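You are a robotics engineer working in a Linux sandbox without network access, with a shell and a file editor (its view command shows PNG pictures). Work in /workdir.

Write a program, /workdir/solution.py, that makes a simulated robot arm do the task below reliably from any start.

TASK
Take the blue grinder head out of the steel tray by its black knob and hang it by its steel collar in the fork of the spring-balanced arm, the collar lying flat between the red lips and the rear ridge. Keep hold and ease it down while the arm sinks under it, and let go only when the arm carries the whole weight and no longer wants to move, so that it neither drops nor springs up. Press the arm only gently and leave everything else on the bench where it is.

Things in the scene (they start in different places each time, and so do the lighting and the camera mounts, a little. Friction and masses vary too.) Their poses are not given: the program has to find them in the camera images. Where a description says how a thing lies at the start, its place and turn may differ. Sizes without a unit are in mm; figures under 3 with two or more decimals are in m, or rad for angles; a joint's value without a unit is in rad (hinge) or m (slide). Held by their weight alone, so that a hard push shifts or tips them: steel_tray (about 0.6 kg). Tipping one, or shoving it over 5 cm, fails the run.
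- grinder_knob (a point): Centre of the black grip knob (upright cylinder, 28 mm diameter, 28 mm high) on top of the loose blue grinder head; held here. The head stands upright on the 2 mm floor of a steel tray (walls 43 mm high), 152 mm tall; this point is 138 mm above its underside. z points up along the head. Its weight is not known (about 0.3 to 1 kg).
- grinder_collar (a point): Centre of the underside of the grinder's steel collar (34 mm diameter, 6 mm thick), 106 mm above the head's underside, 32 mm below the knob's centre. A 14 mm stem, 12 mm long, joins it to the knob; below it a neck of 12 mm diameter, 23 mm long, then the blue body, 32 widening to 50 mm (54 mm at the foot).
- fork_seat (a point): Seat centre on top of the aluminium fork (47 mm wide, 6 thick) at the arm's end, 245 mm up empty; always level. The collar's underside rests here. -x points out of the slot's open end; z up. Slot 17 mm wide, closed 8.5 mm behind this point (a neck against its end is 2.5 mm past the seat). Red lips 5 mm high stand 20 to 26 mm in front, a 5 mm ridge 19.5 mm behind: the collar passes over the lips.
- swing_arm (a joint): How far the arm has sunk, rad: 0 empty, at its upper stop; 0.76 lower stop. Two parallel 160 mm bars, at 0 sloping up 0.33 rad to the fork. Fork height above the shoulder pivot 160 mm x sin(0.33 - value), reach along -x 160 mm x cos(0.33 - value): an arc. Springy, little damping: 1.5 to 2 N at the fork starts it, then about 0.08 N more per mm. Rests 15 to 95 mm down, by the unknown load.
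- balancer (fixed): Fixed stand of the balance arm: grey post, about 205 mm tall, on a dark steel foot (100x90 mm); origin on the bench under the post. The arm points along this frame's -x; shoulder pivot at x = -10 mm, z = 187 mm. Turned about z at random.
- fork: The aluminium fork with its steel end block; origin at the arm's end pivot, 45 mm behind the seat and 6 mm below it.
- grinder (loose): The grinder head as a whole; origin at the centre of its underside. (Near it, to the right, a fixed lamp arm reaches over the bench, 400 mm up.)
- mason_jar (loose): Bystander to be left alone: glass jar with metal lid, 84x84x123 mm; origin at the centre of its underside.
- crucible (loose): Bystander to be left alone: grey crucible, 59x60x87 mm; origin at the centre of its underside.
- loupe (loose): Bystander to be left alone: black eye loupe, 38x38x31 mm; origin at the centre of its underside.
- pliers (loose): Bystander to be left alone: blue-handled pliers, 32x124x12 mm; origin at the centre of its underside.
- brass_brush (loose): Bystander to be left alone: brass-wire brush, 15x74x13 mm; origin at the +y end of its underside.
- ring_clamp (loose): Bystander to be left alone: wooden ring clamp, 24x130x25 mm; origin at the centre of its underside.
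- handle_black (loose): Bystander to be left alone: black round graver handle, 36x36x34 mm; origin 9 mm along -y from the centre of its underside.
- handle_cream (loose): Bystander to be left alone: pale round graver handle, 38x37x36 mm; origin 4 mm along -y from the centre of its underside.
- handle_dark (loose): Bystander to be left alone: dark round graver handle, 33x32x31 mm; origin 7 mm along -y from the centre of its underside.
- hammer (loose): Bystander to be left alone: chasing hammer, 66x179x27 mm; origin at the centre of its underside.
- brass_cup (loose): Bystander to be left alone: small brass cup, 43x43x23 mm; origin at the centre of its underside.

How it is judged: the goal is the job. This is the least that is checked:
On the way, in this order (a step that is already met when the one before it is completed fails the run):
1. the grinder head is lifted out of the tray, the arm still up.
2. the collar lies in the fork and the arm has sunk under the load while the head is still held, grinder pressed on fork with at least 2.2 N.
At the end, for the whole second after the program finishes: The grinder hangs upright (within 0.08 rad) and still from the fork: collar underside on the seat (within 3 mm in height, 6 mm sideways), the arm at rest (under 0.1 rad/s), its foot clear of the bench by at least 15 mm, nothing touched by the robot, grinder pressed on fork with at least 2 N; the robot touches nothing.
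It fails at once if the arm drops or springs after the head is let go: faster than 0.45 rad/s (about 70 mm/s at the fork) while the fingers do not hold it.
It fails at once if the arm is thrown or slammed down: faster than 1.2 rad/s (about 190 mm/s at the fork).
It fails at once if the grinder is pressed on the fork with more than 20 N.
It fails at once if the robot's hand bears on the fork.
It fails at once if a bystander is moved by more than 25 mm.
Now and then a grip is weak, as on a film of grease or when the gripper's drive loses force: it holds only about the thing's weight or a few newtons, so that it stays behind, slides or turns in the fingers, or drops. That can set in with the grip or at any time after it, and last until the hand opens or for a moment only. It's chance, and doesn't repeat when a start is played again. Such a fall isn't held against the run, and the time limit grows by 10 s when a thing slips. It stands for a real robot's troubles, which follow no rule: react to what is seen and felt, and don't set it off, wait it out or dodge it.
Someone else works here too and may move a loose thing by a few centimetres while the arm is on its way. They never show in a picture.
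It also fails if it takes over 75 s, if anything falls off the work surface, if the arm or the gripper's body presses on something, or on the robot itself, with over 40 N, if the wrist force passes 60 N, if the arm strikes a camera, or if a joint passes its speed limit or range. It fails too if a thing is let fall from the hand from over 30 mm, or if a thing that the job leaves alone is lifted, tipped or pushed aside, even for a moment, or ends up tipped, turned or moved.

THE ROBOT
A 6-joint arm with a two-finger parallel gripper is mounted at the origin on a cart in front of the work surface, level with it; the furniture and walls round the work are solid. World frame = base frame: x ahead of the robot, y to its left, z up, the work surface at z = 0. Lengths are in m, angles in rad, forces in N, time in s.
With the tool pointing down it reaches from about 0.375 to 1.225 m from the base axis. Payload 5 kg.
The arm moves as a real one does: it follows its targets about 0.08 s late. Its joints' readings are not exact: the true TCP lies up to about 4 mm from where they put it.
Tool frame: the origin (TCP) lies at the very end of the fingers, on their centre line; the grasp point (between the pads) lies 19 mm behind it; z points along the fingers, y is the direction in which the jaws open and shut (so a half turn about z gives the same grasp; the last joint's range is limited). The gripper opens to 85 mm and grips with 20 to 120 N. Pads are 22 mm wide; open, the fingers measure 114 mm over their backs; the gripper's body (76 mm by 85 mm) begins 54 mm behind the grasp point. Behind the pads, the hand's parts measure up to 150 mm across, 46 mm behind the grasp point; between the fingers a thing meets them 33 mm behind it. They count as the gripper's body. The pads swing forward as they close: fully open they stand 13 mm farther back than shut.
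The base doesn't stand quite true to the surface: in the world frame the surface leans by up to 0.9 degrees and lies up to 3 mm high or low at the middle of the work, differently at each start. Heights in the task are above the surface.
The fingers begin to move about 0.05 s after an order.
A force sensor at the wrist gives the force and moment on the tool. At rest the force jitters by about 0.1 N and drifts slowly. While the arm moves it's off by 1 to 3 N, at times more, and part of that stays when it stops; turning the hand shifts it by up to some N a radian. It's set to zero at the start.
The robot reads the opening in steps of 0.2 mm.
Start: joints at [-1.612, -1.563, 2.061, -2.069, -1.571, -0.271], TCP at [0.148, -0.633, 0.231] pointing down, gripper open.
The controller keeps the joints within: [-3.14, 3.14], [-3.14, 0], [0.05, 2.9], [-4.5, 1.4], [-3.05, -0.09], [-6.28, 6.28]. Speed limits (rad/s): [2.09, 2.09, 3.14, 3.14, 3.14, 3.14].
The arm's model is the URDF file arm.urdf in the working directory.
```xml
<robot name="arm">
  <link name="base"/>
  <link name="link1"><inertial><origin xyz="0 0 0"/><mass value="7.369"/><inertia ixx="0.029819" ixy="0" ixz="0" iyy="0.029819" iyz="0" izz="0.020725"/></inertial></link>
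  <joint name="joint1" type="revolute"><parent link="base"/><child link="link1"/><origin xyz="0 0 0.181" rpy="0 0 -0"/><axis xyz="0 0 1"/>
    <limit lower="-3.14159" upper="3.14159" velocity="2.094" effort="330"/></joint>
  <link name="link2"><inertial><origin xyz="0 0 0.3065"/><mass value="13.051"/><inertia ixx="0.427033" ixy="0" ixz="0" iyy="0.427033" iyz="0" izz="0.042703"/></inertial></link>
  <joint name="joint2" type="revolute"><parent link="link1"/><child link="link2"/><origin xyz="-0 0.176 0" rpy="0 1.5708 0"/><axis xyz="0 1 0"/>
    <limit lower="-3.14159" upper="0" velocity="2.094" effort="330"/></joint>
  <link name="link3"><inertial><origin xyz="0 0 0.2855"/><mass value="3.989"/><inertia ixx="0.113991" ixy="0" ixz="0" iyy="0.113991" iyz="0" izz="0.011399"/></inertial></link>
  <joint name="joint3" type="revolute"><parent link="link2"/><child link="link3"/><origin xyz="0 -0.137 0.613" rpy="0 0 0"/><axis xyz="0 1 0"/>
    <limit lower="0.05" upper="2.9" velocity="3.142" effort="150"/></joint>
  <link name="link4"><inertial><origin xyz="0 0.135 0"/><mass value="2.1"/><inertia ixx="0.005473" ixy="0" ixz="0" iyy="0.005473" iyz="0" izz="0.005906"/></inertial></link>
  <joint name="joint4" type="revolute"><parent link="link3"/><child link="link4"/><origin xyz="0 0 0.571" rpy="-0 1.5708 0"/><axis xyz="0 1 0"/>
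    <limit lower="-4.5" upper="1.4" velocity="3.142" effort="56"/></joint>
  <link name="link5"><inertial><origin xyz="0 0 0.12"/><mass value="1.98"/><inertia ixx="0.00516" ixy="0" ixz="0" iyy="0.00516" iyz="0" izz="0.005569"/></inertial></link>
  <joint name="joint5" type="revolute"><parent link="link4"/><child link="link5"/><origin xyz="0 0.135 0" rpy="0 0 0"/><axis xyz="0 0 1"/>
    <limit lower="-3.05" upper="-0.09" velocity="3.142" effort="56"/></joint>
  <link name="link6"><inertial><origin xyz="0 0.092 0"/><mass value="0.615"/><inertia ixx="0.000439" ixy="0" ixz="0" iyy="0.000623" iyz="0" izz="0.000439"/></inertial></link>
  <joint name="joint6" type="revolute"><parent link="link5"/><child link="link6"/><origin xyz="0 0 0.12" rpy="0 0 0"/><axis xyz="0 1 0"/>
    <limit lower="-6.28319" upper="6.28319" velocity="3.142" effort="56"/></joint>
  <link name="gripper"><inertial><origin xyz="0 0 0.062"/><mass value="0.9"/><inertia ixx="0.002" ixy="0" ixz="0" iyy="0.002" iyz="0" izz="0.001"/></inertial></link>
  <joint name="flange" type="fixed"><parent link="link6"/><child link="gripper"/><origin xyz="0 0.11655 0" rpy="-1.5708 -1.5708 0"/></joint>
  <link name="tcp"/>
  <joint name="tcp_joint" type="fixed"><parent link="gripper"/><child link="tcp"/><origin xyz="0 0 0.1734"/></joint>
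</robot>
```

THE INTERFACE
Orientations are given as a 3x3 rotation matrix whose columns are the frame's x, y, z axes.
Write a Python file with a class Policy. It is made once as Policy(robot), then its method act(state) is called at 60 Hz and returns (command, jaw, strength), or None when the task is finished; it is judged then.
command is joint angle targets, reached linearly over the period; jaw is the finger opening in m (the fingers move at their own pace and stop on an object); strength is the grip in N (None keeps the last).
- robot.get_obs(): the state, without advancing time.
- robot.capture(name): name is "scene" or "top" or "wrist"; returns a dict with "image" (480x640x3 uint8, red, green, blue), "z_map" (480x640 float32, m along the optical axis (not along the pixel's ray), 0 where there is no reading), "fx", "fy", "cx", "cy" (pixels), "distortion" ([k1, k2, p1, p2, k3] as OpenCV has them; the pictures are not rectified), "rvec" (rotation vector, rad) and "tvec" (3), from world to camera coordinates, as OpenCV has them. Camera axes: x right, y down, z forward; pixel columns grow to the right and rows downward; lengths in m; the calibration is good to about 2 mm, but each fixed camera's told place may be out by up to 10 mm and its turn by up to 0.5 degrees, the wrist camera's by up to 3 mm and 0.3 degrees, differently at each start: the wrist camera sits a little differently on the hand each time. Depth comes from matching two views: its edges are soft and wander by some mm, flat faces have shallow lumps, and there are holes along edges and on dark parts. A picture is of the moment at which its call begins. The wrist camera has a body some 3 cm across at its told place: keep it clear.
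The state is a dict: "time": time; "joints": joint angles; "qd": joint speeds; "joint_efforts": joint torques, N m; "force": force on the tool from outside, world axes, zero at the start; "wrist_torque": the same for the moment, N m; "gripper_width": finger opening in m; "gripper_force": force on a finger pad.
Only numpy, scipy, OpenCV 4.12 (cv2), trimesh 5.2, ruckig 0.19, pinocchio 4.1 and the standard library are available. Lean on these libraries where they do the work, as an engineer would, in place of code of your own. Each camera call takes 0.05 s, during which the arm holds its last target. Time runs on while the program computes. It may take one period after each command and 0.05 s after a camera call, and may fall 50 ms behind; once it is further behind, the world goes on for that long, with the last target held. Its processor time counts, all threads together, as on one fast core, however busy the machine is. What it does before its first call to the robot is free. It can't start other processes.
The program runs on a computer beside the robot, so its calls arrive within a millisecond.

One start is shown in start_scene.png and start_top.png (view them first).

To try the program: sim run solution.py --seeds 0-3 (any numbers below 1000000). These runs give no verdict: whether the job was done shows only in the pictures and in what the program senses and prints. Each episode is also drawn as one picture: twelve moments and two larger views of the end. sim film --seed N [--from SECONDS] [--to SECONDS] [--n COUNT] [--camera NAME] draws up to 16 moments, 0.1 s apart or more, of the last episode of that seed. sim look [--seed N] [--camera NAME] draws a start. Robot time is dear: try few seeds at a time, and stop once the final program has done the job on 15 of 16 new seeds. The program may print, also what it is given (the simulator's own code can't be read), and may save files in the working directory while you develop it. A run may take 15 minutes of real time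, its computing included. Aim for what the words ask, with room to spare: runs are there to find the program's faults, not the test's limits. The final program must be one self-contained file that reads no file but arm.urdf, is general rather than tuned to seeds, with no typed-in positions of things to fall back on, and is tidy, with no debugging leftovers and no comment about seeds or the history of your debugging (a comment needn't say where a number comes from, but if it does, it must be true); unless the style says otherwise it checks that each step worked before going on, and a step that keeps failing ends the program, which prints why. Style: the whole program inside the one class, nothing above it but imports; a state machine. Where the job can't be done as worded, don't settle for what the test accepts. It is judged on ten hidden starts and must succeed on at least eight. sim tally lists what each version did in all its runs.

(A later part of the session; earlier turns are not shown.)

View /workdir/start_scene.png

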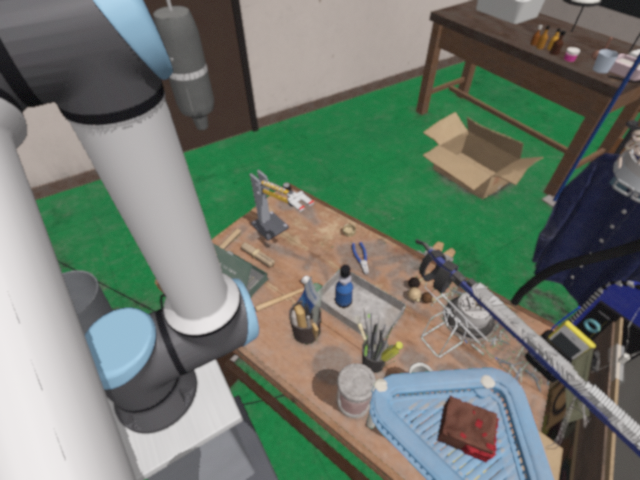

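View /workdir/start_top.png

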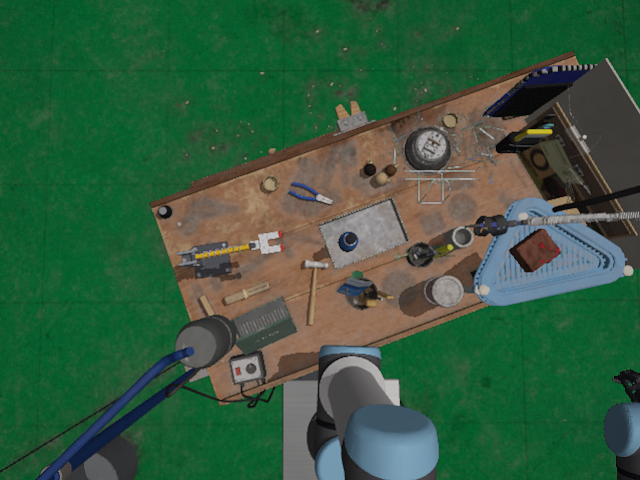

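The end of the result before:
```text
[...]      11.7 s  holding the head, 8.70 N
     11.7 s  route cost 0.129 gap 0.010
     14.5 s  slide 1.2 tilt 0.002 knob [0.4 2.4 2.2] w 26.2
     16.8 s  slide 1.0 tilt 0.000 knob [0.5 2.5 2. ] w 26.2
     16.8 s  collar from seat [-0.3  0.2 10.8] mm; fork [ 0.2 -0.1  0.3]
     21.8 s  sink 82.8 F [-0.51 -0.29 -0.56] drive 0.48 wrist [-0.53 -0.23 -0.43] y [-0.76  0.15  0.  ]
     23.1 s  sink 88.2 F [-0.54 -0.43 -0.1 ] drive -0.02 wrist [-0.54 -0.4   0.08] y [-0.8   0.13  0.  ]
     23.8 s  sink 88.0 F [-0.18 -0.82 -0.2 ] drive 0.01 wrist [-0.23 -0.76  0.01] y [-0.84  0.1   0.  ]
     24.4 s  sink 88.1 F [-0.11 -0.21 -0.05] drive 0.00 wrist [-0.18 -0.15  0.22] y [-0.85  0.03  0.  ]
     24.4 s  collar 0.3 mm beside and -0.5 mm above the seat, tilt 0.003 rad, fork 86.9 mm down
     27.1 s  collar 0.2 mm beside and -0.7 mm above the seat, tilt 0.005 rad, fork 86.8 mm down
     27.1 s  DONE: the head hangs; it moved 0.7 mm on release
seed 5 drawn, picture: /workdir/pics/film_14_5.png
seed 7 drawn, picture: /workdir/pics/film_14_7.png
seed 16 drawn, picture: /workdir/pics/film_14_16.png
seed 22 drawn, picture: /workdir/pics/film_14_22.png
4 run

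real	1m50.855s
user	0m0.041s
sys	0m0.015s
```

```bash
cd /workdir; python3 show.py 55144; cp pics/b.png pics/c.png; python3 show.py 83914 11 21
```

View /workdir/pics/a.png

View /workdir/pics/c.png

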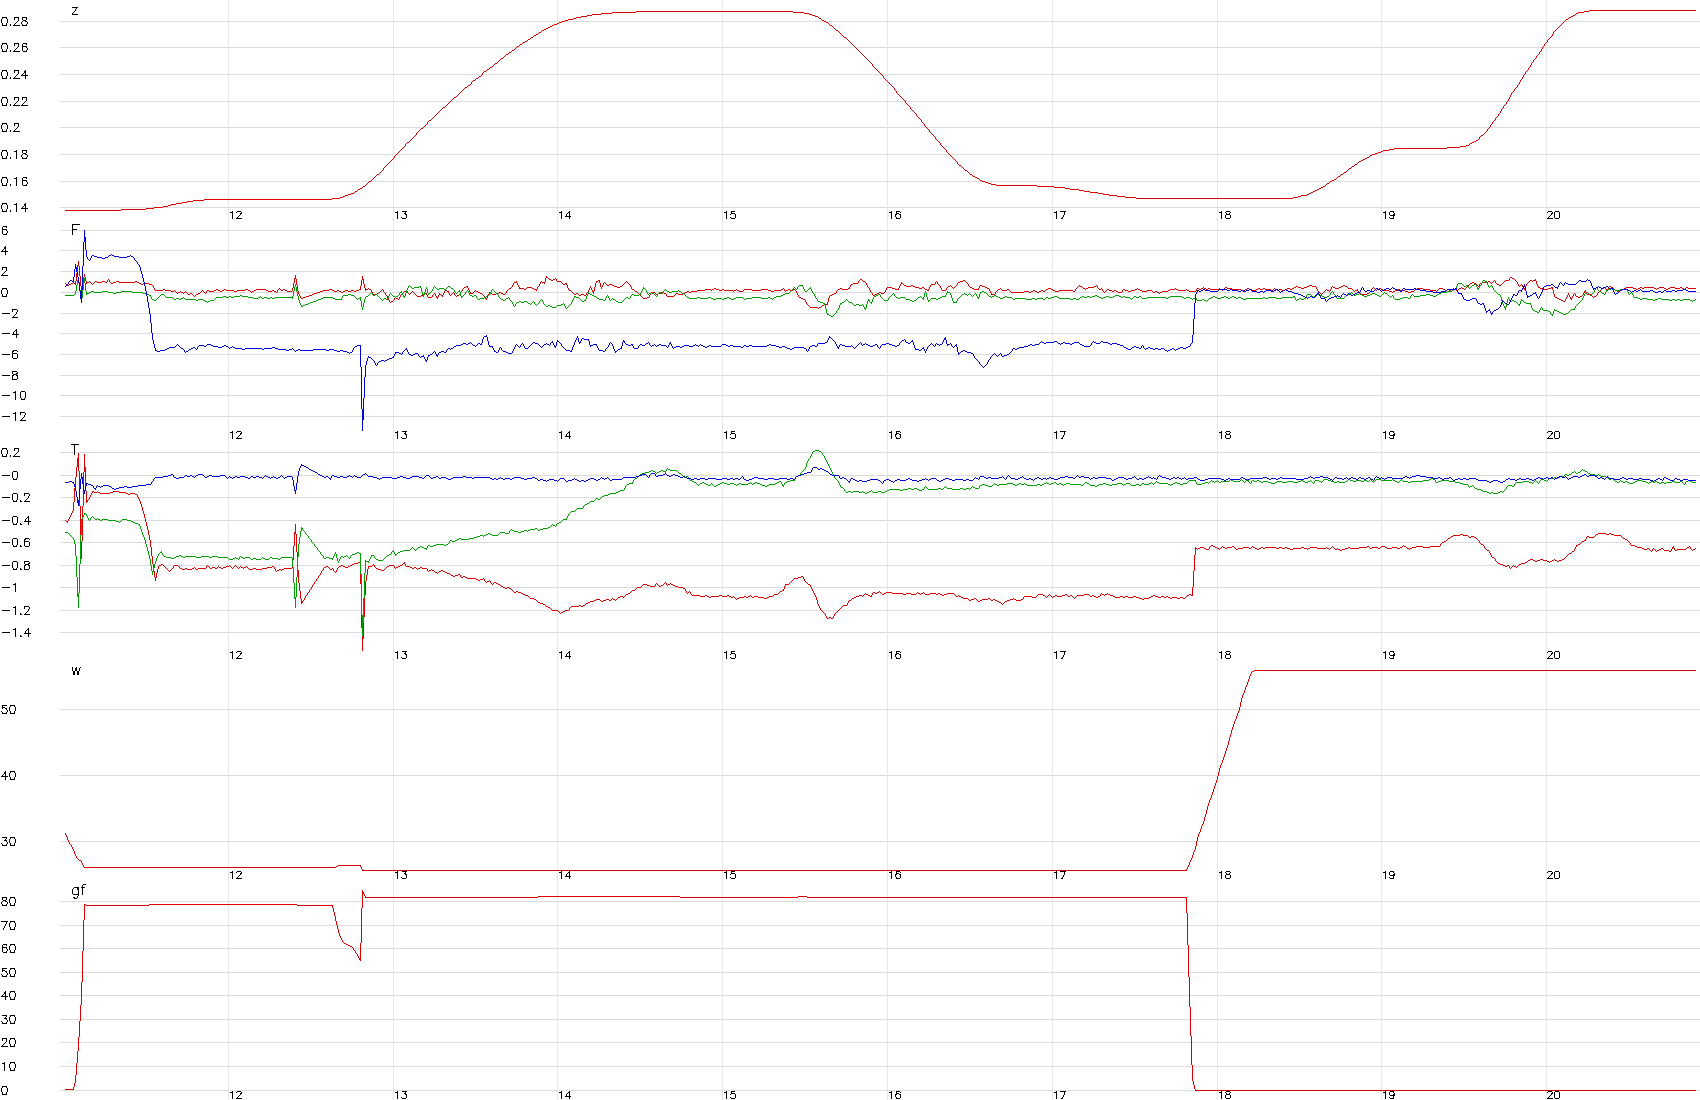

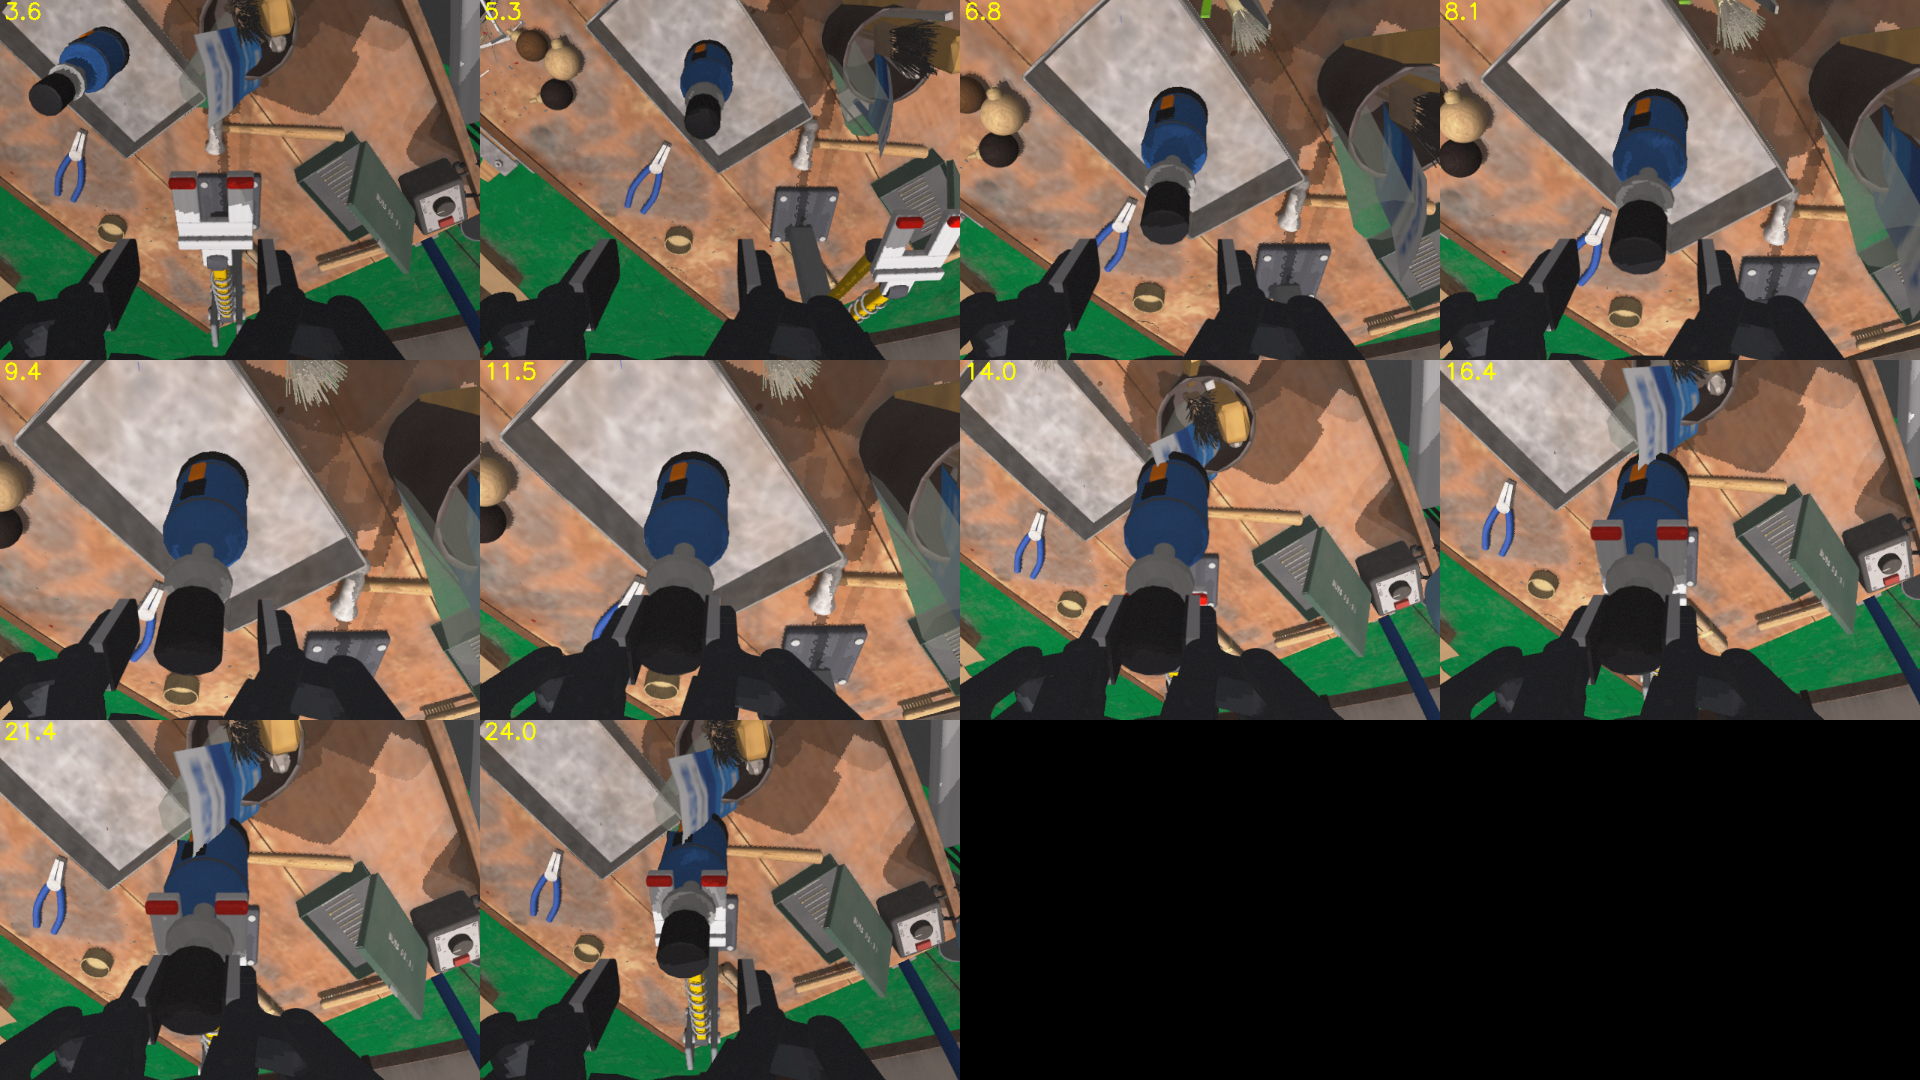

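```bash
cd /workdir; cat > edit.py <<'E'
s=open('solution.py').read()
def between(a,b,new):
    global s
    i=s.index(a);j=s.index(b,i);s=s[:i]+new+s[j:]
def rep(a,b):
    global s
    assert s.count(a)==1,(a,s.count(a));s=s.replace(a,b)
rep('''               -> balance -> release -> inspect

''','''               -> balance -> release -> inspect

    After a slip or a fall it goes back to find_head by way of stand_up, set_down and let_go.

''')
rep("    GRIP_FORCE = 80.0\n","    GRIP_FORCE, FULL_FORCE = 70.0, 120.0\n")
rep("    HOVER = 0.06\n","    HOVER = 0.06\n    MAX_SLIDE = 0.016   # the pads still have a fair hold of a knob that has slid this far\n    MAX_ELBOW = 2.65    # folded further, the wrist nears the robot's own shoulder\n")
rep("MAX_TRIES = 5","MAX_TRIES = 6")
rep("        self.jaw = self.OPEN\n","        self.jaw, self.strength = self.OPEN, self.GRIP_FORCE\n")
rep("self.q, self.jaw, self.GRIP_FORCE","self.q, self.jaw, self.strength")
rep('''        self.tcp = self.model.getFrameId("tcp")\n''','''        self.tcp = self.model.getFrameId("tcp")
        self.lowest, self.highest = self.model.lowerPositionLimit + 0.05, self.model.upperPositionLimit - 0.05
        self.highest[2] = self.MAX_ELBOW
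''')
rep("        self.machine = self.run()","        self.home = None        # where it last stood\n        self.machine = self.run()")
rep('''(q > self.model.lowerPositionLimit + 0.05) & (q < self.model.upperPositionLimit - 0.05)''','(q > self.lowest) & (q < self.highest)')
rep('''        self.head = (head, self.Z)\n''','''        self.head, self.home = (head, self.Z), head\n''')
between('''        self.far_points = np.vstack''','''        turn = [np''','''        far = np.vstack([self.obstacle_points(view, 0.04) for view in (top, scene)])
        far = self.apart_from(far, self.balancer_points(), 0.04)
        self.seen_points = np.empty((0, 3))
        self.add_obstacles(far, 0.05)
        self.lean = min(self.LEANS, key=lambda lean: self.crowding([self.fork_view(lean)]) + 0.02 * lean)
        goal = self.fork_view(self.lean)
''')
rep('''self.move(goal, 0.35, self.best_route(goal, routes), limit=15.0)''','''self.move(goal, 0.45, self.best_route(goal, routes), limit=15.0)''')
rep('''        yield from self.settle()
        view = self.capture("wrist")
        fork = self.locate_fork(view, self.seat, 0.035)''','''        yield from self.settle()
        self.tare()
        view = self.capture("wrist")
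        fork = self.locate_fork(view, self.seat, 0.035)''')
rep('''        self.add_obstacles(view)
        self.say(f"fork seat''','''        self.add_obstacles(self.obstacle_points(view, 0.008), 0.05)
        self.say(f"fork seat''')
between("    def find_head(self):","    # ------------------------------------------------------------------ geometry",'''    def find_head(self):
        """Looks for the head from high enough to see it though it has been moved or has fallen."""
        last, side = self.head[0], np.cross(self.up, self.out)
        for spot in (last, self.home + 0.04 * self.out, last + 0.1 * side, last - 0.06 * side):
            over = np.r_[spot[:2], self.bench_z + 0.3]
            views = [self.leaning(over, heading, self.lean) for heading in self.headings(self.up)]
            yield from self.travel(min(views, key=lambda pose: self.crowding([pose]) + self.turn_cost(pose)))
            yield from self.settle()
            self.tare()
            view = self.capture("wrist")
            head = self.search_head(view)
            if head is not None:
                self.head = head
                self.add_obstacles(self.obstacle_points(view, 0.008), 0.036)
                self.say(f"head at {head[0].round(4)}, tilted {self.tilt():.2f} rad")
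                if (self.collar() - self.seat) @ self.up > -self.MAX_SINK:
                    raise self.Halt("the head has been dropped on to the fork")
                return "reach"
        raise self.Halt("the head is nowhere to be seen")

    def reach(self):
        """Brings the open fingers round the knob, looking again on the way in."""
        standing = self.tilt() < 0.3

        def grasp(heading, lean):
            base, axis = self.head
            pose = self.leaning(base + self.KNOB_H * axis, heading, lean, self.up if self.tilt() < 0.04 else axis)
            return self.backed(0.001 if standing else 0.003, pose)

        def cost(choice):
            pose = grasp(*choice)
            poses = [self.backed(self.HOVER, pose), pose, self.shifted(0.06 * self.up, pose)]
            return self.crowding(poses) + self.turn_cost(pose) + 0.25 * (choice[1] - self.lean)
        leans = (self.lean, 0.55, 0.75) if standing else (0.7, 0.9, 1.1, 1.3)
        choice = min(itertools.product(self.headings(self.head[1]), leans), key=cost)
        if cost(choice) > 3.0:
            raise self.Halt("there is no room for the hand at the knob")
        yield from self.travel(self.backed(self.HOVER, grasp(*choice)))
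        for gap in (0.025, 0.0, None):
            yield from self.settle()
            head = self.fit_head(self.capture("wrist"), self.head)
            if head is None or np.linalg.norm(head[0] + self.COLLAR_H * head[1] - self.collar()) > 0.008:
                self.say("the head has moved")
                break
            self.head = head
            if gap is None:
                return "grip"
            if not (yield from self.move(self.backed(gap, grasp(*choice)), 0.08, limit=4.0)):
                self.say("the fingers met something")
                break
        yield from self.move(self.backed(self.HOVER, grasp(*choice)), 0.1)
        return "find_head"

    def grip(self):
        """Closes on the knob, lifts the head just off the floor and weighs it."""
        self.in_hand = (self.pose.actInv(self.head[0]), self.pose.rotation.T @ self.head[1])
        standing = self.tilt() < 0.3
        if self.tilt() < 0.04:
            self.home = self.head[0]
        self.strength = self.GRIP_FORCE if standing else self.FULL_FORCE
        yield from self.move_jaw(self.KNOB_WIDTH - 0.002, 0.05)
        self.jaw = 0.0
        yield from self.wait(0.3)
        if not self.knob_in_fingers() or self.obs["gripper_force"] < 0.5 * self.strength:
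            self.say(f"bad grip: {self.obs['gripper_width'] * 1e3:.1f} mm, {self.obs['gripper_force']:.0f} N")
            return "let_go"
        if not standing:
            return "stand_up"
        lifted = yield from self.move(self.shifted(0.008 * self.up), 0.03, limit=25.0)
        yield from self.settle()
        self.weight = -self.load() @ self.up
        if not (self.check_hold(self.capture("wrist")) and lifted and self.slide() < 0.006 and self.weight > 2.0):
            self.say("the head did not come up cleanly")
            return "set_down"
        self.say(f"holding the head, {self.weight:.2f} N")
        return "carry"

    def carry(self):
        """Takes the head over the tray's wall to just in front of the slot."""
        goal = self.hang_pose(self.STANDOFF * self.out + self.PASS_H * self.up)
        start, end, side = self.pose.translation, goal.translation, np.cross(self.up, self.out)
        below = max(0.0, end[2] - start[2])
        routes = []
        for ahead, aside, rise in itertools.product((0.0, 0.03, 0.07), (0.0, -0.07, 0.07), (0.65, 1.0)):
            via = end + ahead * self.out + aside * side
            routes.append([start + rise * below * self.Z, via - 0.15 * below * self.Z, via])
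        arrived = yield from self.move(goal, 0.2, self.best_route(goal, routes), limit=6.0)
        yield from self.settle()
        if not self.check_hold(self.capture("wrist")) or self.slide() > self.MAX_SLIDE:
            return "set_down"
        if arrived:
            return "insert"
        self.say(f"the carry was interrupted; the knob has slid {self.slide() * 1e3:.0f} mm")
        return "set_down" if np.linalg.norm(self.head[0] - self.home) < np.linalg.norm(self.collar() - self.seat) else "carry"

    def insert(self):
        """Slides the neck into the slot and checks the collar against the lips."""
        ahead = np.clip((self.collar() - self.seat) @ self.out, 0.0, self.STANDOFF)
        arrived = yield from self.move(self.hang_pose(ahead * self.out + self.PASS_H * self.up), 0.05)
        if arrived:
            arrived = yield from self.move(self.hang_pose(self.PASS_H * self.up), 0.04, limit=3.5)
        yield from self.settle()
        view = self.capture("wrist")
        if not self.check_hold(view):
            return "let_go"
        fork = self.locate_fork(view, self.seat, 0.02)
        if fork is not None:
            if abs((fork[0] - self.seat) @ self.up) < 0.003:
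                self.seat = fork[0]
            if np.linalg.norm(self.level(self.collar() - fork[0])) < 0.0015:
                return "ease_down"
        self.say(f"the collar is not yet over the seat; the knob has slid {self.slide() * 1e3:.0f} mm")
        if not arrived and np.linalg.norm(self.level(self.load())) > 2.0:
            yield from self.move(self.shifted(0.008 * self.out), 0.03)
            self.head = (self.head[0] + 0.008 * self.out, self.head[1])
        return "insert"

    def ease_down(self):
        """Lays the collar on the seat and follows the arm's arc until little weight is left."""
        zero = self.wrist_force() - self.load()
        self.sink, self.yielded = (self.seat - self.collar()) @ self.up, np.zeros(3)
        self.seated = self.shifted(-self.arc(self.sink))
        speed, squeeze = 0.0, self.obs["gripper_force"]
        while self.knob_in_fingers():
            force = self.wrist_force() - zero
            borne = -force @ self.up
            if borne < 0.3 or self.sink > (self.weight - self.PRELOAD) / self.SPRING:
                return "balance"
            if self.slipping(squeeze):
                squeeze = 0.0
            wanted = 0.012 if borne > self.weight - 1.0 else min(0.03, 0.004 + 1.2 * borne / self.SPRING)
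            speed += np.clip(wanted - speed, -0.06 * self.DT, 0.06 * self.DT)
            self.sink += speed * self.DT
            self.yielded += 0.0004 * self.DT * self.level(force)
            self.command(self.shifted(self.arc(self.sink) + self.yielded, self.seated))
            yield
        self.say("the knob slid out of the fingers before the arm had all the weight")
        return "release"

    def balance(self):
        """Trims the hand's place until it neither carries the head nor presses on the arm."""
        for trims_left in range(12, -1, -1):
            yield from self.settle()
            force = self.load()
            drive = force @ (self.arc(self.sink + 0.0005) - self.arc(self.sink - 0.0005)) / 0.001
            if not trims_left or (abs(drive) < 0.05 and np.linalg.norm(self.level(force)) < 0.4):
                break
            self.sink += np.clip(0.95 * drive / self.SPRING, -0.015, 0.015)
            self.yielded += 0.00008 * self.level(force)
            if self.sink > self.MAX_SINK:
                raise self.Halt("the arm does not take the weight")
            yield from self.move(self.shifted(self.arc(self.sink) + self.yielded, self.seated), 0.015, limit=6.0)
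        if abs(drive) > 0.15:
            raise self.Halt(f"the arm does not come to balance ({drive:.2f} N left)")
        self.say(f"balanced, {drive:.2f} N left on the hand")
        self.check_seating()
        return "release"

    def release(self):
        """Opens the fingers gently and draws them clear."""
        yield from self.open_hand(0.01 if self.knob_in_fingers() else 0.15)
        yield from self.move(self.backed(0.045), 0.08)
        return "inspect"

    def inspect(self):
        """Confirms that the head hangs still in the fork."""
        let_go_at, places = self.collar(), []
        yield from self.settle()
        for _ in range(40):
            places.append(self.check_seating(quiet=bool(places)))
            if len(places) >= 3 and np.ptp(np.array(places[-3:]) @ self.up) < 0.001:
                self.say(f"DONE: the head hangs still, {np.linalg.norm(places[-1] - let_go_at) * 1e3:.1f} mm from where it was let go")
                return "done"
            yield from self.wait(0.12)
        raise self.Halt("the arm keeps swinging")

    def stand_up(self):
        """Raises a fallen head by its knob and turns it upright."""
        base, axis = self.head
        spots = [np.r_[(base + h * axis)[:2], self.bench_z + 0.065] for h in (0.04, 0.12)] + [self.home + 0.065 * self.up]
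        start = self.pose.translation

        def route(goal):
            return [start + 0.11 * self.Z, goal.translation]

        def cost(goal):
            length, pose_at = self.curve(goal, route(goal))
            return self.crowding([pose_at(u) for u in np.linspace(0.2, 1, 6)]) + 0.1 * length
        goal = min((self.holding(spot, heading) for spot in spots for heading in self.headings(self.up)), key=cost)
        yield from self.move(goal, 0.2, route(goal), limit=20.0, mind_slip=False)
        yield from self.settle()
        self.check_hold(self.capture("wrist"))
        return "set_down"

    def set_down(self):
        """Stands a badly held head back where it last stood."""
        if not self.knob_in_fingers():
            return "let_go"
        if np.linalg.norm(self.head[0] - self.home) > 0.015 or self.tilt() > 0.1:
            goals = [self.holding(self.home + 0.012 * self.up, heading) for heading in self.headings(self.up)]
            goal = min(goals, key=lambda pose: self.crowding([pose, self.shifted(0.06 * self.up, pose)])
                       + self.turn_cost(pose, self.pose))
            start, end = self.pose.translation, goal.translation
            routes = [[start + ahead * self.out, end + rise * self.Z, end + 0.06 * self.Z]
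                      for ahead in (0.0, 0.04, 0.08) for rise in (0.06, 0.11, 0.16)]
            yield from self.move(goal, 0.2, self.best_route(goal, routes), limit=8.0, mind_slip=False)
            yield from self.settle()
            if not self.check_hold(self.capture("wrist")):
                return "let_go"
            yield from self.move(self.holding(self.head[0], self.pose.rotation[:, 0]), 0.05, mind_slip=False)
            yield from self.settle()
        borne = -self.load() @ self.up
        if borne > 1.0:
            depth = (self.head[0] - self.home) @ self.up + 0.008
            if (yield from self.move(self.shifted(-depth * self.up), 0.012, limit=0.7 * borne, mind_slip=False)):
                raise self.Halt("the head finds no floor to stand on")
        return "let_go"

    def let_go(self):
        """Opens the hand and backs off, to start the grasp afresh."""
        yield from self.open_hand(0.05)
        yield from self.move(self.backed(0.04), 0.1)
        return "find_head"

''')
between("    def leaning(self","    def shifted(self",'''    def leaning(self, point, heading, lean, axis=None):
        """Hand pose at a point, leaning from an axis towards a heading, with the camera on that side."""
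        axis = self.up if axis is None else axis
        heading = self.unit(heading - axis * (heading @ axis))
        z = -np.sin(lean) * heading - np.cos(lean) * axis
        x = np.cos(lean) * heading - np.sin(lean) * axis
        return pin.SE3(np.column_stack([x, np.cross(z, x), z]), point)

    def headings(self, axis):
        """Directions all round an axis."""
        first = self.out if axis @ self.up > 0.95 else self.up
        return [pin.exp3(angle * axis) @ first for angle in np.radians(np.arange(-180, 180, 20))]

''')
between("    def fork_view(self","    def arc(self",'''    def fork_view(self, lean):
        return self.leaning(self.seat + 0.06 * self.up + 0.015 * self.out, self.out, lean)

    def collar(self):
        return self.head[0] + self.COLLAR_H * self.head[1]

    def tilt(self):
        return np.arccos(min(1.0, self.head[1] @ self.up))

    def slide(self):
        """How far the knob's centre lies below the grasp point."""
        return -self.in_hand[0] @ self.in_hand[1] - self.KNOB_H

    def holding(self, spot, heading):
        """Hand pose that holds the head upright with its underside at a spot."""
        base, axis = self.in_hand
        rotation = self.leaning(spot, heading, self.lean).rotation
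        rotation = pin.Quaternion.FromTwoVectors(rotation @ axis, self.up).matrix() @ rotation
        return pin.SE3(rotation, spot - rotation @ base)

    def hang_pose(self, offset):
        """Hand pose that holds the head upright with its collar at this offset from the seat."""
        return self.holding(self.seat + offset - self.COLLAR_H * self.up, self.out)

''')
between("    def knob_in_fingers","    # ------------------------------------------------------------------ motion",'''    # ------------------------------------------------------------------ checks

    def knob_in_fingers(self):
        return -0.008 < self.obs["gripper_width"] - self.KNOB_WIDTH < 0.003

    def slipping(self, squeeze):
        """True if the pads' force has sagged from this squeeze; the hand then grips its hardest."""
        if self.obs["gripper_force"] >= 0.88 * squeeze:
            return False
        self.say("the grip is giving way")
        self.strength = self.FULL_FORCE
        return True

    def check_hold(self, view):
        """Measures the head in the hand, where it may have slid or swung; false if it is gone."""
        base, axis = self.pose.act(self.in_hand[0]), self.pose.rotation @ self.in_hand[1]
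        self.head = (base, axis)
        if not self.knob_in_fingers():
            self.say("the knob has left the fingers")
            return False
        knob, hinge = base + self.KNOB_H * axis, self.pose.rotation[:, 1]
        axes = [pin.exp3(angle * hinge) @ axis for angle in np.linspace(-1.0, 1.0, 17)]
        head = self.fit_best(view, [(knob - (self.KNOB_H + slid) * a, a) for a in axes for slid in (0.0, 0.008, 0.016, 0.024)])
        if head is None:
            raise self.Halt("the fingers hold something, but the head cannot be made out in them")
        self.head = head
        self.in_hand = (self.pose.actInv(head[0]), self.pose.rotation.T @ head[1])
        return True

    def check_seating(self, quiet=False):
        """Halts unless the collar is seen lying flat on the seat; returns where it is."""
        view = self.capture("wrist")
        fork = self.locate_fork(view, self.seat + self.arc(self.sink), 0.07)
        head = fork and self.fit_head(view, (fork[0] - self.COLLAR_H * self.up, self.up))
        if head is None:
            raise self.Halt("the head cannot be seen in the fork")
        self.head = head
        offset = self.collar() - fork[0]
        aside, above = np.linalg.norm(self.level(offset)), offset @ self.up
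        report = (f"collar {aside * 1e3:.1f} mm beside and {above * 1e3:.1f} mm above the seat, "
                  f"tilt {self.tilt():.3f} rad, fork {(self.seat - fork[0]) @ self.up * 1e3:.1f} mm down")
        if aside > 0.0045 or abs(above) > 0.003 or self.tilt() > 0.08:
            raise self.Halt("badly seated: " + report)
        if not quiet:
            self.say(report)
        return self.collar()

''')
between("    def curve(self","    def travel(self",'''    def curve(self, goal, route=()):
        """Bezier path to a pose: its greatest rate of travel, and the pose over 0..1."""
        start = self.pose
        turn = pin.log3(goal.rotation @ start.rotation.T)
        bezier = BPoly(np.array([start.translation, *route, goal.translation])[:, None], [0, 1])
        rate = np.linalg.norm(bezier(np.linspace(0, 1, 20), 1), axis=1).max()
        return (np.hypot(rate, 0.2 * np.linalg.norm(turn)) + 1e-6,
                lambda u: pin.SE3(pin.exp3(u * turn) @ start.rotation, bezier(u)))

    def move(self, goal, speed, route=(), limit=10.0, mind_slip=True):
        """Moves smoothly to a pose. Stops short and returns false if the force on the hand
        changes by the limit, or if the head slips or is lost."""
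        length, pose_at = self.curve(goal, route)
        task = ruckig.InputParameter(1)
        task.current_position, task.target_position = [0.0], [length]
        task.max_velocity, task.max_acceleration, task.max_jerk = [speed], [2.5 * speed], [20 * speed]
        profile = ruckig.Trajectory(1)
        ruckig.Ruckig(1).calculate(task, profile)
        before, squeeze, held = self.wrist_force(), self.obs["gripper_force"], self.in_hand is not None
        for t in np.arange(self.DT, profile.duration + self.DT, self.DT):
            self.command(pose_at(profile.at_time(min(t, profile.duration))[0][0] / length))
            yield
            slipped = held and (not self.knob_in_fingers() or (mind_slip and self.slipping(squeeze)))
            if slipped or np.linalg.norm(self.wrist_force(3) - before) > limit:
                self.command(self.hand_at(np.array(self.obs["joints"])))
                return False
        return True

''')
rep("self.move(goal, 0.22, self.best_route","self.move(goal, 0.3, self.best_route")
rep('''        routes = [[start + a * away[0] + c * self.out, end + b * away[1] + c * self.out]''','''        step = (end - start) / 3
        routes = [[start + step + a * away[0] + c * self.out, end - step + b * away[1] + c * self.out]''')
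rep('''    def wait(self, seconds):''','''    def open_hand(self, speed):
        """Takes the pads off the knob at this speed, then opens fully."""
        self.jaw = self.obs["gripper_width"]
        yield from self.move_jaw(self.KNOB_WIDTH + 0.003, speed)
        yield from self.move_jaw(self.OPEN, 0.07)
        yield from self.wait(0.2)
        self.in_hand, self.strength = None, self.GRIP_FORCE

    def wait(self, seconds):''')
between('''        """Lets the arm come to rest;''','''    # ------------------------------------------------------------------ clearance''','''        yield from self.wait(0.42)

''')
between("        self.last_gap","    def obstacle_points",'''        over_bench = np.maximum(balls[:, 2] - balls[:, 3] - self.bench_z, -0.05)
        gaps = np.minimum(gaps, over_bench + 0.01)
        return np.exp(-gaps.reshape(len(poses), -1).min(axis=1) / 0.012).mean()

    def turn_cost(self, pose, other=None):
        """Cost of turning the hand from another pose, by default that for hanging."""
        other = self.fork_view(self.lean) if other is None else other
        return 0.03 * np.linalg.norm(pin.log3(pose.rotation @ other.rotation.T))

    def best_route(self, goal, routes):
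        def cost(route):
            pose_at = self.curve(goal, route)[1]
            poses = [pose_at(u) for u in np.linspace(0.06, 0.96, 14)]
            length = np.linalg.norm(np.diff([pose.translation for pose in poses], axis=0), axis=1).sum()
            return self.crowding(poses) + 0.1 * length
        return min(routes, key=cost)

''')
between("    def add_obstacles","    # ------------------------------------------------------------------ force",'''    @staticmethod
    def apart_from(points, others, distance):
        return points[cKDTree(others).query(points, distance_upper_bound=distance)[0] > distance]

    def balancer_points(self):
        """The fork and the upper bar, from their known shape."""
        side = np.cross(self.up, self.out)
        fork = [self.seat + a * self.out + b * side
                for a in np.linspace(-0.026, 0.026, 9) for b in np.linspace(-0.0235, 0.0235, 9)]
        pivot = self.seat - 0.045 * self.out - 0.006 * self.up
        shoulder = pivot - self.BAR * (np.cos(self.BAR_SLOPE) * self.out + np.sin(self.BAR_SLOPE) * self.up)
        return np.vstack([fork, np.linspace(pivot, shoulder, 20) + 0.01 * self.up])

    def add_obstacles(self, points, head_radius):
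        """Adds points to the obstacles, and takes out those that belong to the head."""
        base, axis = self.head
        points = np.vstack([self.seen_points, points])
        points = self.apart_from(points, base + np.linspace(0.0, 0.07, 8)[:, None] * axis, head_radius)
        self.seen_points = self.apart_from(points, base + np.linspace(0.07, 0.145, 9)[:, None] * axis, head_radius - 0.012)
        self.obstacles = cKDTree(np.vstack([self.seen_points, self.balancer_points()]))

''')
rep("BAR, BAR_SLOPE, SPRING, MAX_SINK = 0.160, 0.33, 80.0, 0.112","BAR, BAR_SLOPE, MAX_SINK = 0.160, 0.33, 0.112\n    PRELOAD, SPRING = 1.5, 80.0")
between("    def fit_head(self","        base, axis = guess",'''    def points_off_fingers(self, view, step):
        """A thinned set of a wrist picture's points, without the fingers, and which are blue."""
        valid = view["z_map"][::step, ::step] > 0
        points, blue = view["points"][::step, ::step][valid].astype(float), view["blue"][::step, ::step][valid]
        local = (points - self.pose.translation) @ self.pose.rotation
        fingers = ((np.abs(local[:, 0]) < 0.022) & (local[:, 2] < 0.024)
                   & (np.abs(local[:, 1]) > self.obs["gripper_width"] / 2 - 0.005))
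        return points[~fingers], blue[~fingers]

    def fit_head(self, view, guess):
        """Fits the head's shape to the depth points near a guess; None if it does not fit."""
        points, blue = self.points_off_fingers(view, 3)
        near = np.linalg.norm(points - guess[0] - 0.08 * guess[1], axis=1) < 0.11
        points, blue = points[near], blue[near]
''')
i=s.index("    def search_head")
s=s[:i]+'''    def fit_best(self, view, guesses):
        """Fits the head from the likeliest of many guesses."""
        points, blue = self.points_off_fingers(view, 6)
        near = (np.linalg.norm(points - np.mean([b + 0.07 * a for b, a in guesses], axis=0), axis=1) < 0.15)
        near &= points[:, 2] > self.bench_z + 0.01
        points, blue = points[near], blue[near]

        def misfit(guess):
            distance, height = self.head_distance(points, *guess)
            return -np.exp(-np.abs(distance[np.where(blue, height < 0.09, height > 0.1)]) / 0.005).sum()
        for guess in sorted(guesses, key=misfit)[:3]:
            head = self.fit_head(view, guess)
            if head is not None:
                return head
        return None

    def search_head(self, view):
        """Finds the head anywhere in a wrist picture, standing or lying."""
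        mask = cv2.morphologyEx(view["blue"].astype(np.uint8), cv2.MORPH_CLOSE, np.ones((7, 7), np.uint8))
        _, labels, stats, _ = cv2.connectedComponentsWithStats(mask)
        origin = self.camera_pose(view)[1]
        axes = [self.up] + [np.cos(rise) * heading + np.sin(rise) * self.up
                            for heading in self.headings(self.up) for rise in (-0.3, 0.0, 0.35, 0.7, 1.1)]
        for i in np.argsort(-stats[1:, cv2.CC_STAT_AREA])[:4] + 1:
            points = view["points"][(labels == i) & (view["z_map"] > 0)]
            if len(points) < 400:
                continue
            surface = np.median(points, axis=0)
            centre = surface + 0.02 * self.unit(surface - origin)
            standing = (np.r_[centre[:2], self.bench_z + 0.002], self.up)
            head = self.fit_best(view, [standing] + [(centre - 0.045 * axis, axis) for axis in axes])
            if head is not None:
                return head
        return None
'''
open('solution.py','w').write(s)
E
cp solution.py v1.py; python3 edit.py
cat > off.py <<'E'
from lib import *
import solution,time,sys,glob
class R:
    def __init__(s,d):s.d=d
    def capture(s,n):return s.d[n]
for f in sorted(glob.glob('data/r*.pkl')):
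    L,C=pickle.load(open(f,'rb'));d=dict(top=C[0],scene=C[1],wrist=dict(C[2]));P=solution.Policy(R(d))
    T=fk(L[0]['joints'])@np.linalg.inv(fk(C[2]['q']))@campose(C[2]);Ti=np.linalg.inv(T);d['wrist'].update(rvec=cv2.Rodrigues(Ti[:3,:3])[0].ravel(),tvec=Ti[:3,3])
    for i in range(12): P.act(L[i])
    def at(c):
        d['wrist']=c;P.pose=pin.SE3(c['pose']);P.q=c['q'];P.history.clear();P.history.extend([l for l in L if l['time']<=c['t']][-8:]);P.obs=P.history[-1];return P.capture('wrist')
    v=at(C[2]);P.tare();P.fit_bench(v);P.seat,P.out=P.locate_fork(v,P.seat,.035)
    v=at(C[3]);P.tare();t=time.time();h=P.search_head(v);print(f,h,round(time.time()-t,3))
    v=at(C[6]);P.head=P.fit_head(v,h);P.in_hand=(P.pose.actInv(P.head[0]),P.pose.rotation.T@P.head[1]);z=P.load()
    for c in C[7:9]:
        v=at(c);t=time.time();print('  ',P.check_hold(v),round(P.slide(),4),round(P.tilt(),3),round(time.time()-t,3))
    at(C[-1]);print('   zero',z,P.load())
E
python3 off.py
```

```text
data/r55144.pkl (array([ 0.5514, -0.0597,  0.0036]), array([-0.0084, -0.0081,  0.9999])) 0.041
   True 0.0013 0.001 0.043
   True 0.0014 0.005 0.039
   zero [ 0.0402 -0.0016 -0.0901] [-0.0401 -0.0012  0.0124]
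data/r70149.pkl (array([ 0.6261,  0.0383, -0.0008]), array([0.0136, 0.0081, 0.9999])) 0.039
   True 0.0021 0.006 0.035
   True 0.0022 0.002 0.026
   zero [-0.0052  0.0109 -0.1301] [ 0.0312  0.0158 -0.0724]
data/r74386.pkl (array([ 0.5455, -0.0491,  0.0091]), array([0.0104, 0.0095, 0.9999])) 0.039
   True 0.0016 0.004 0.044
   True 0.0018 0.003 0.031
   zero [ 0.0339  0.0121 -0.1161] [0.0203 0.0054 0.0026]
data/r83914.pkl (array([ 0.5451, -0.0297,  0.0002]), array([-0.002 , -0.0117,  0.9999])) 0.039
   True 0.002 0.002 0.043
   True 0.0095 0.006 0.029
   zero [ 0.0163  0.0174 -0.0855] [ 0.0104  0.0091 -0.023 ]
data/r84849.pkl (array([ 0.5756, -0.0768,  0.0042]), array([0.0012, 0.0005, 1.    ])) 0.04
   True 0.002 0.005 0.044
   True 0.002 0.007 0.031
   zero [ 0.0186  0.0146 -0.1383] [ 0.0257 -0.0002 -0.0402]
data/r88108.pkl (array([ 0.5197, -0.0297,  0.0061]), array([-0.0001, -0.0042,  1.    ])) 0.046
   True 0.0016 0.006 0.052
   True 0.0017 0.001 0.028
   zero [ 0.0258  0.0135 -0.1223] [ 0.0257  0.0119 -0.0338]
```

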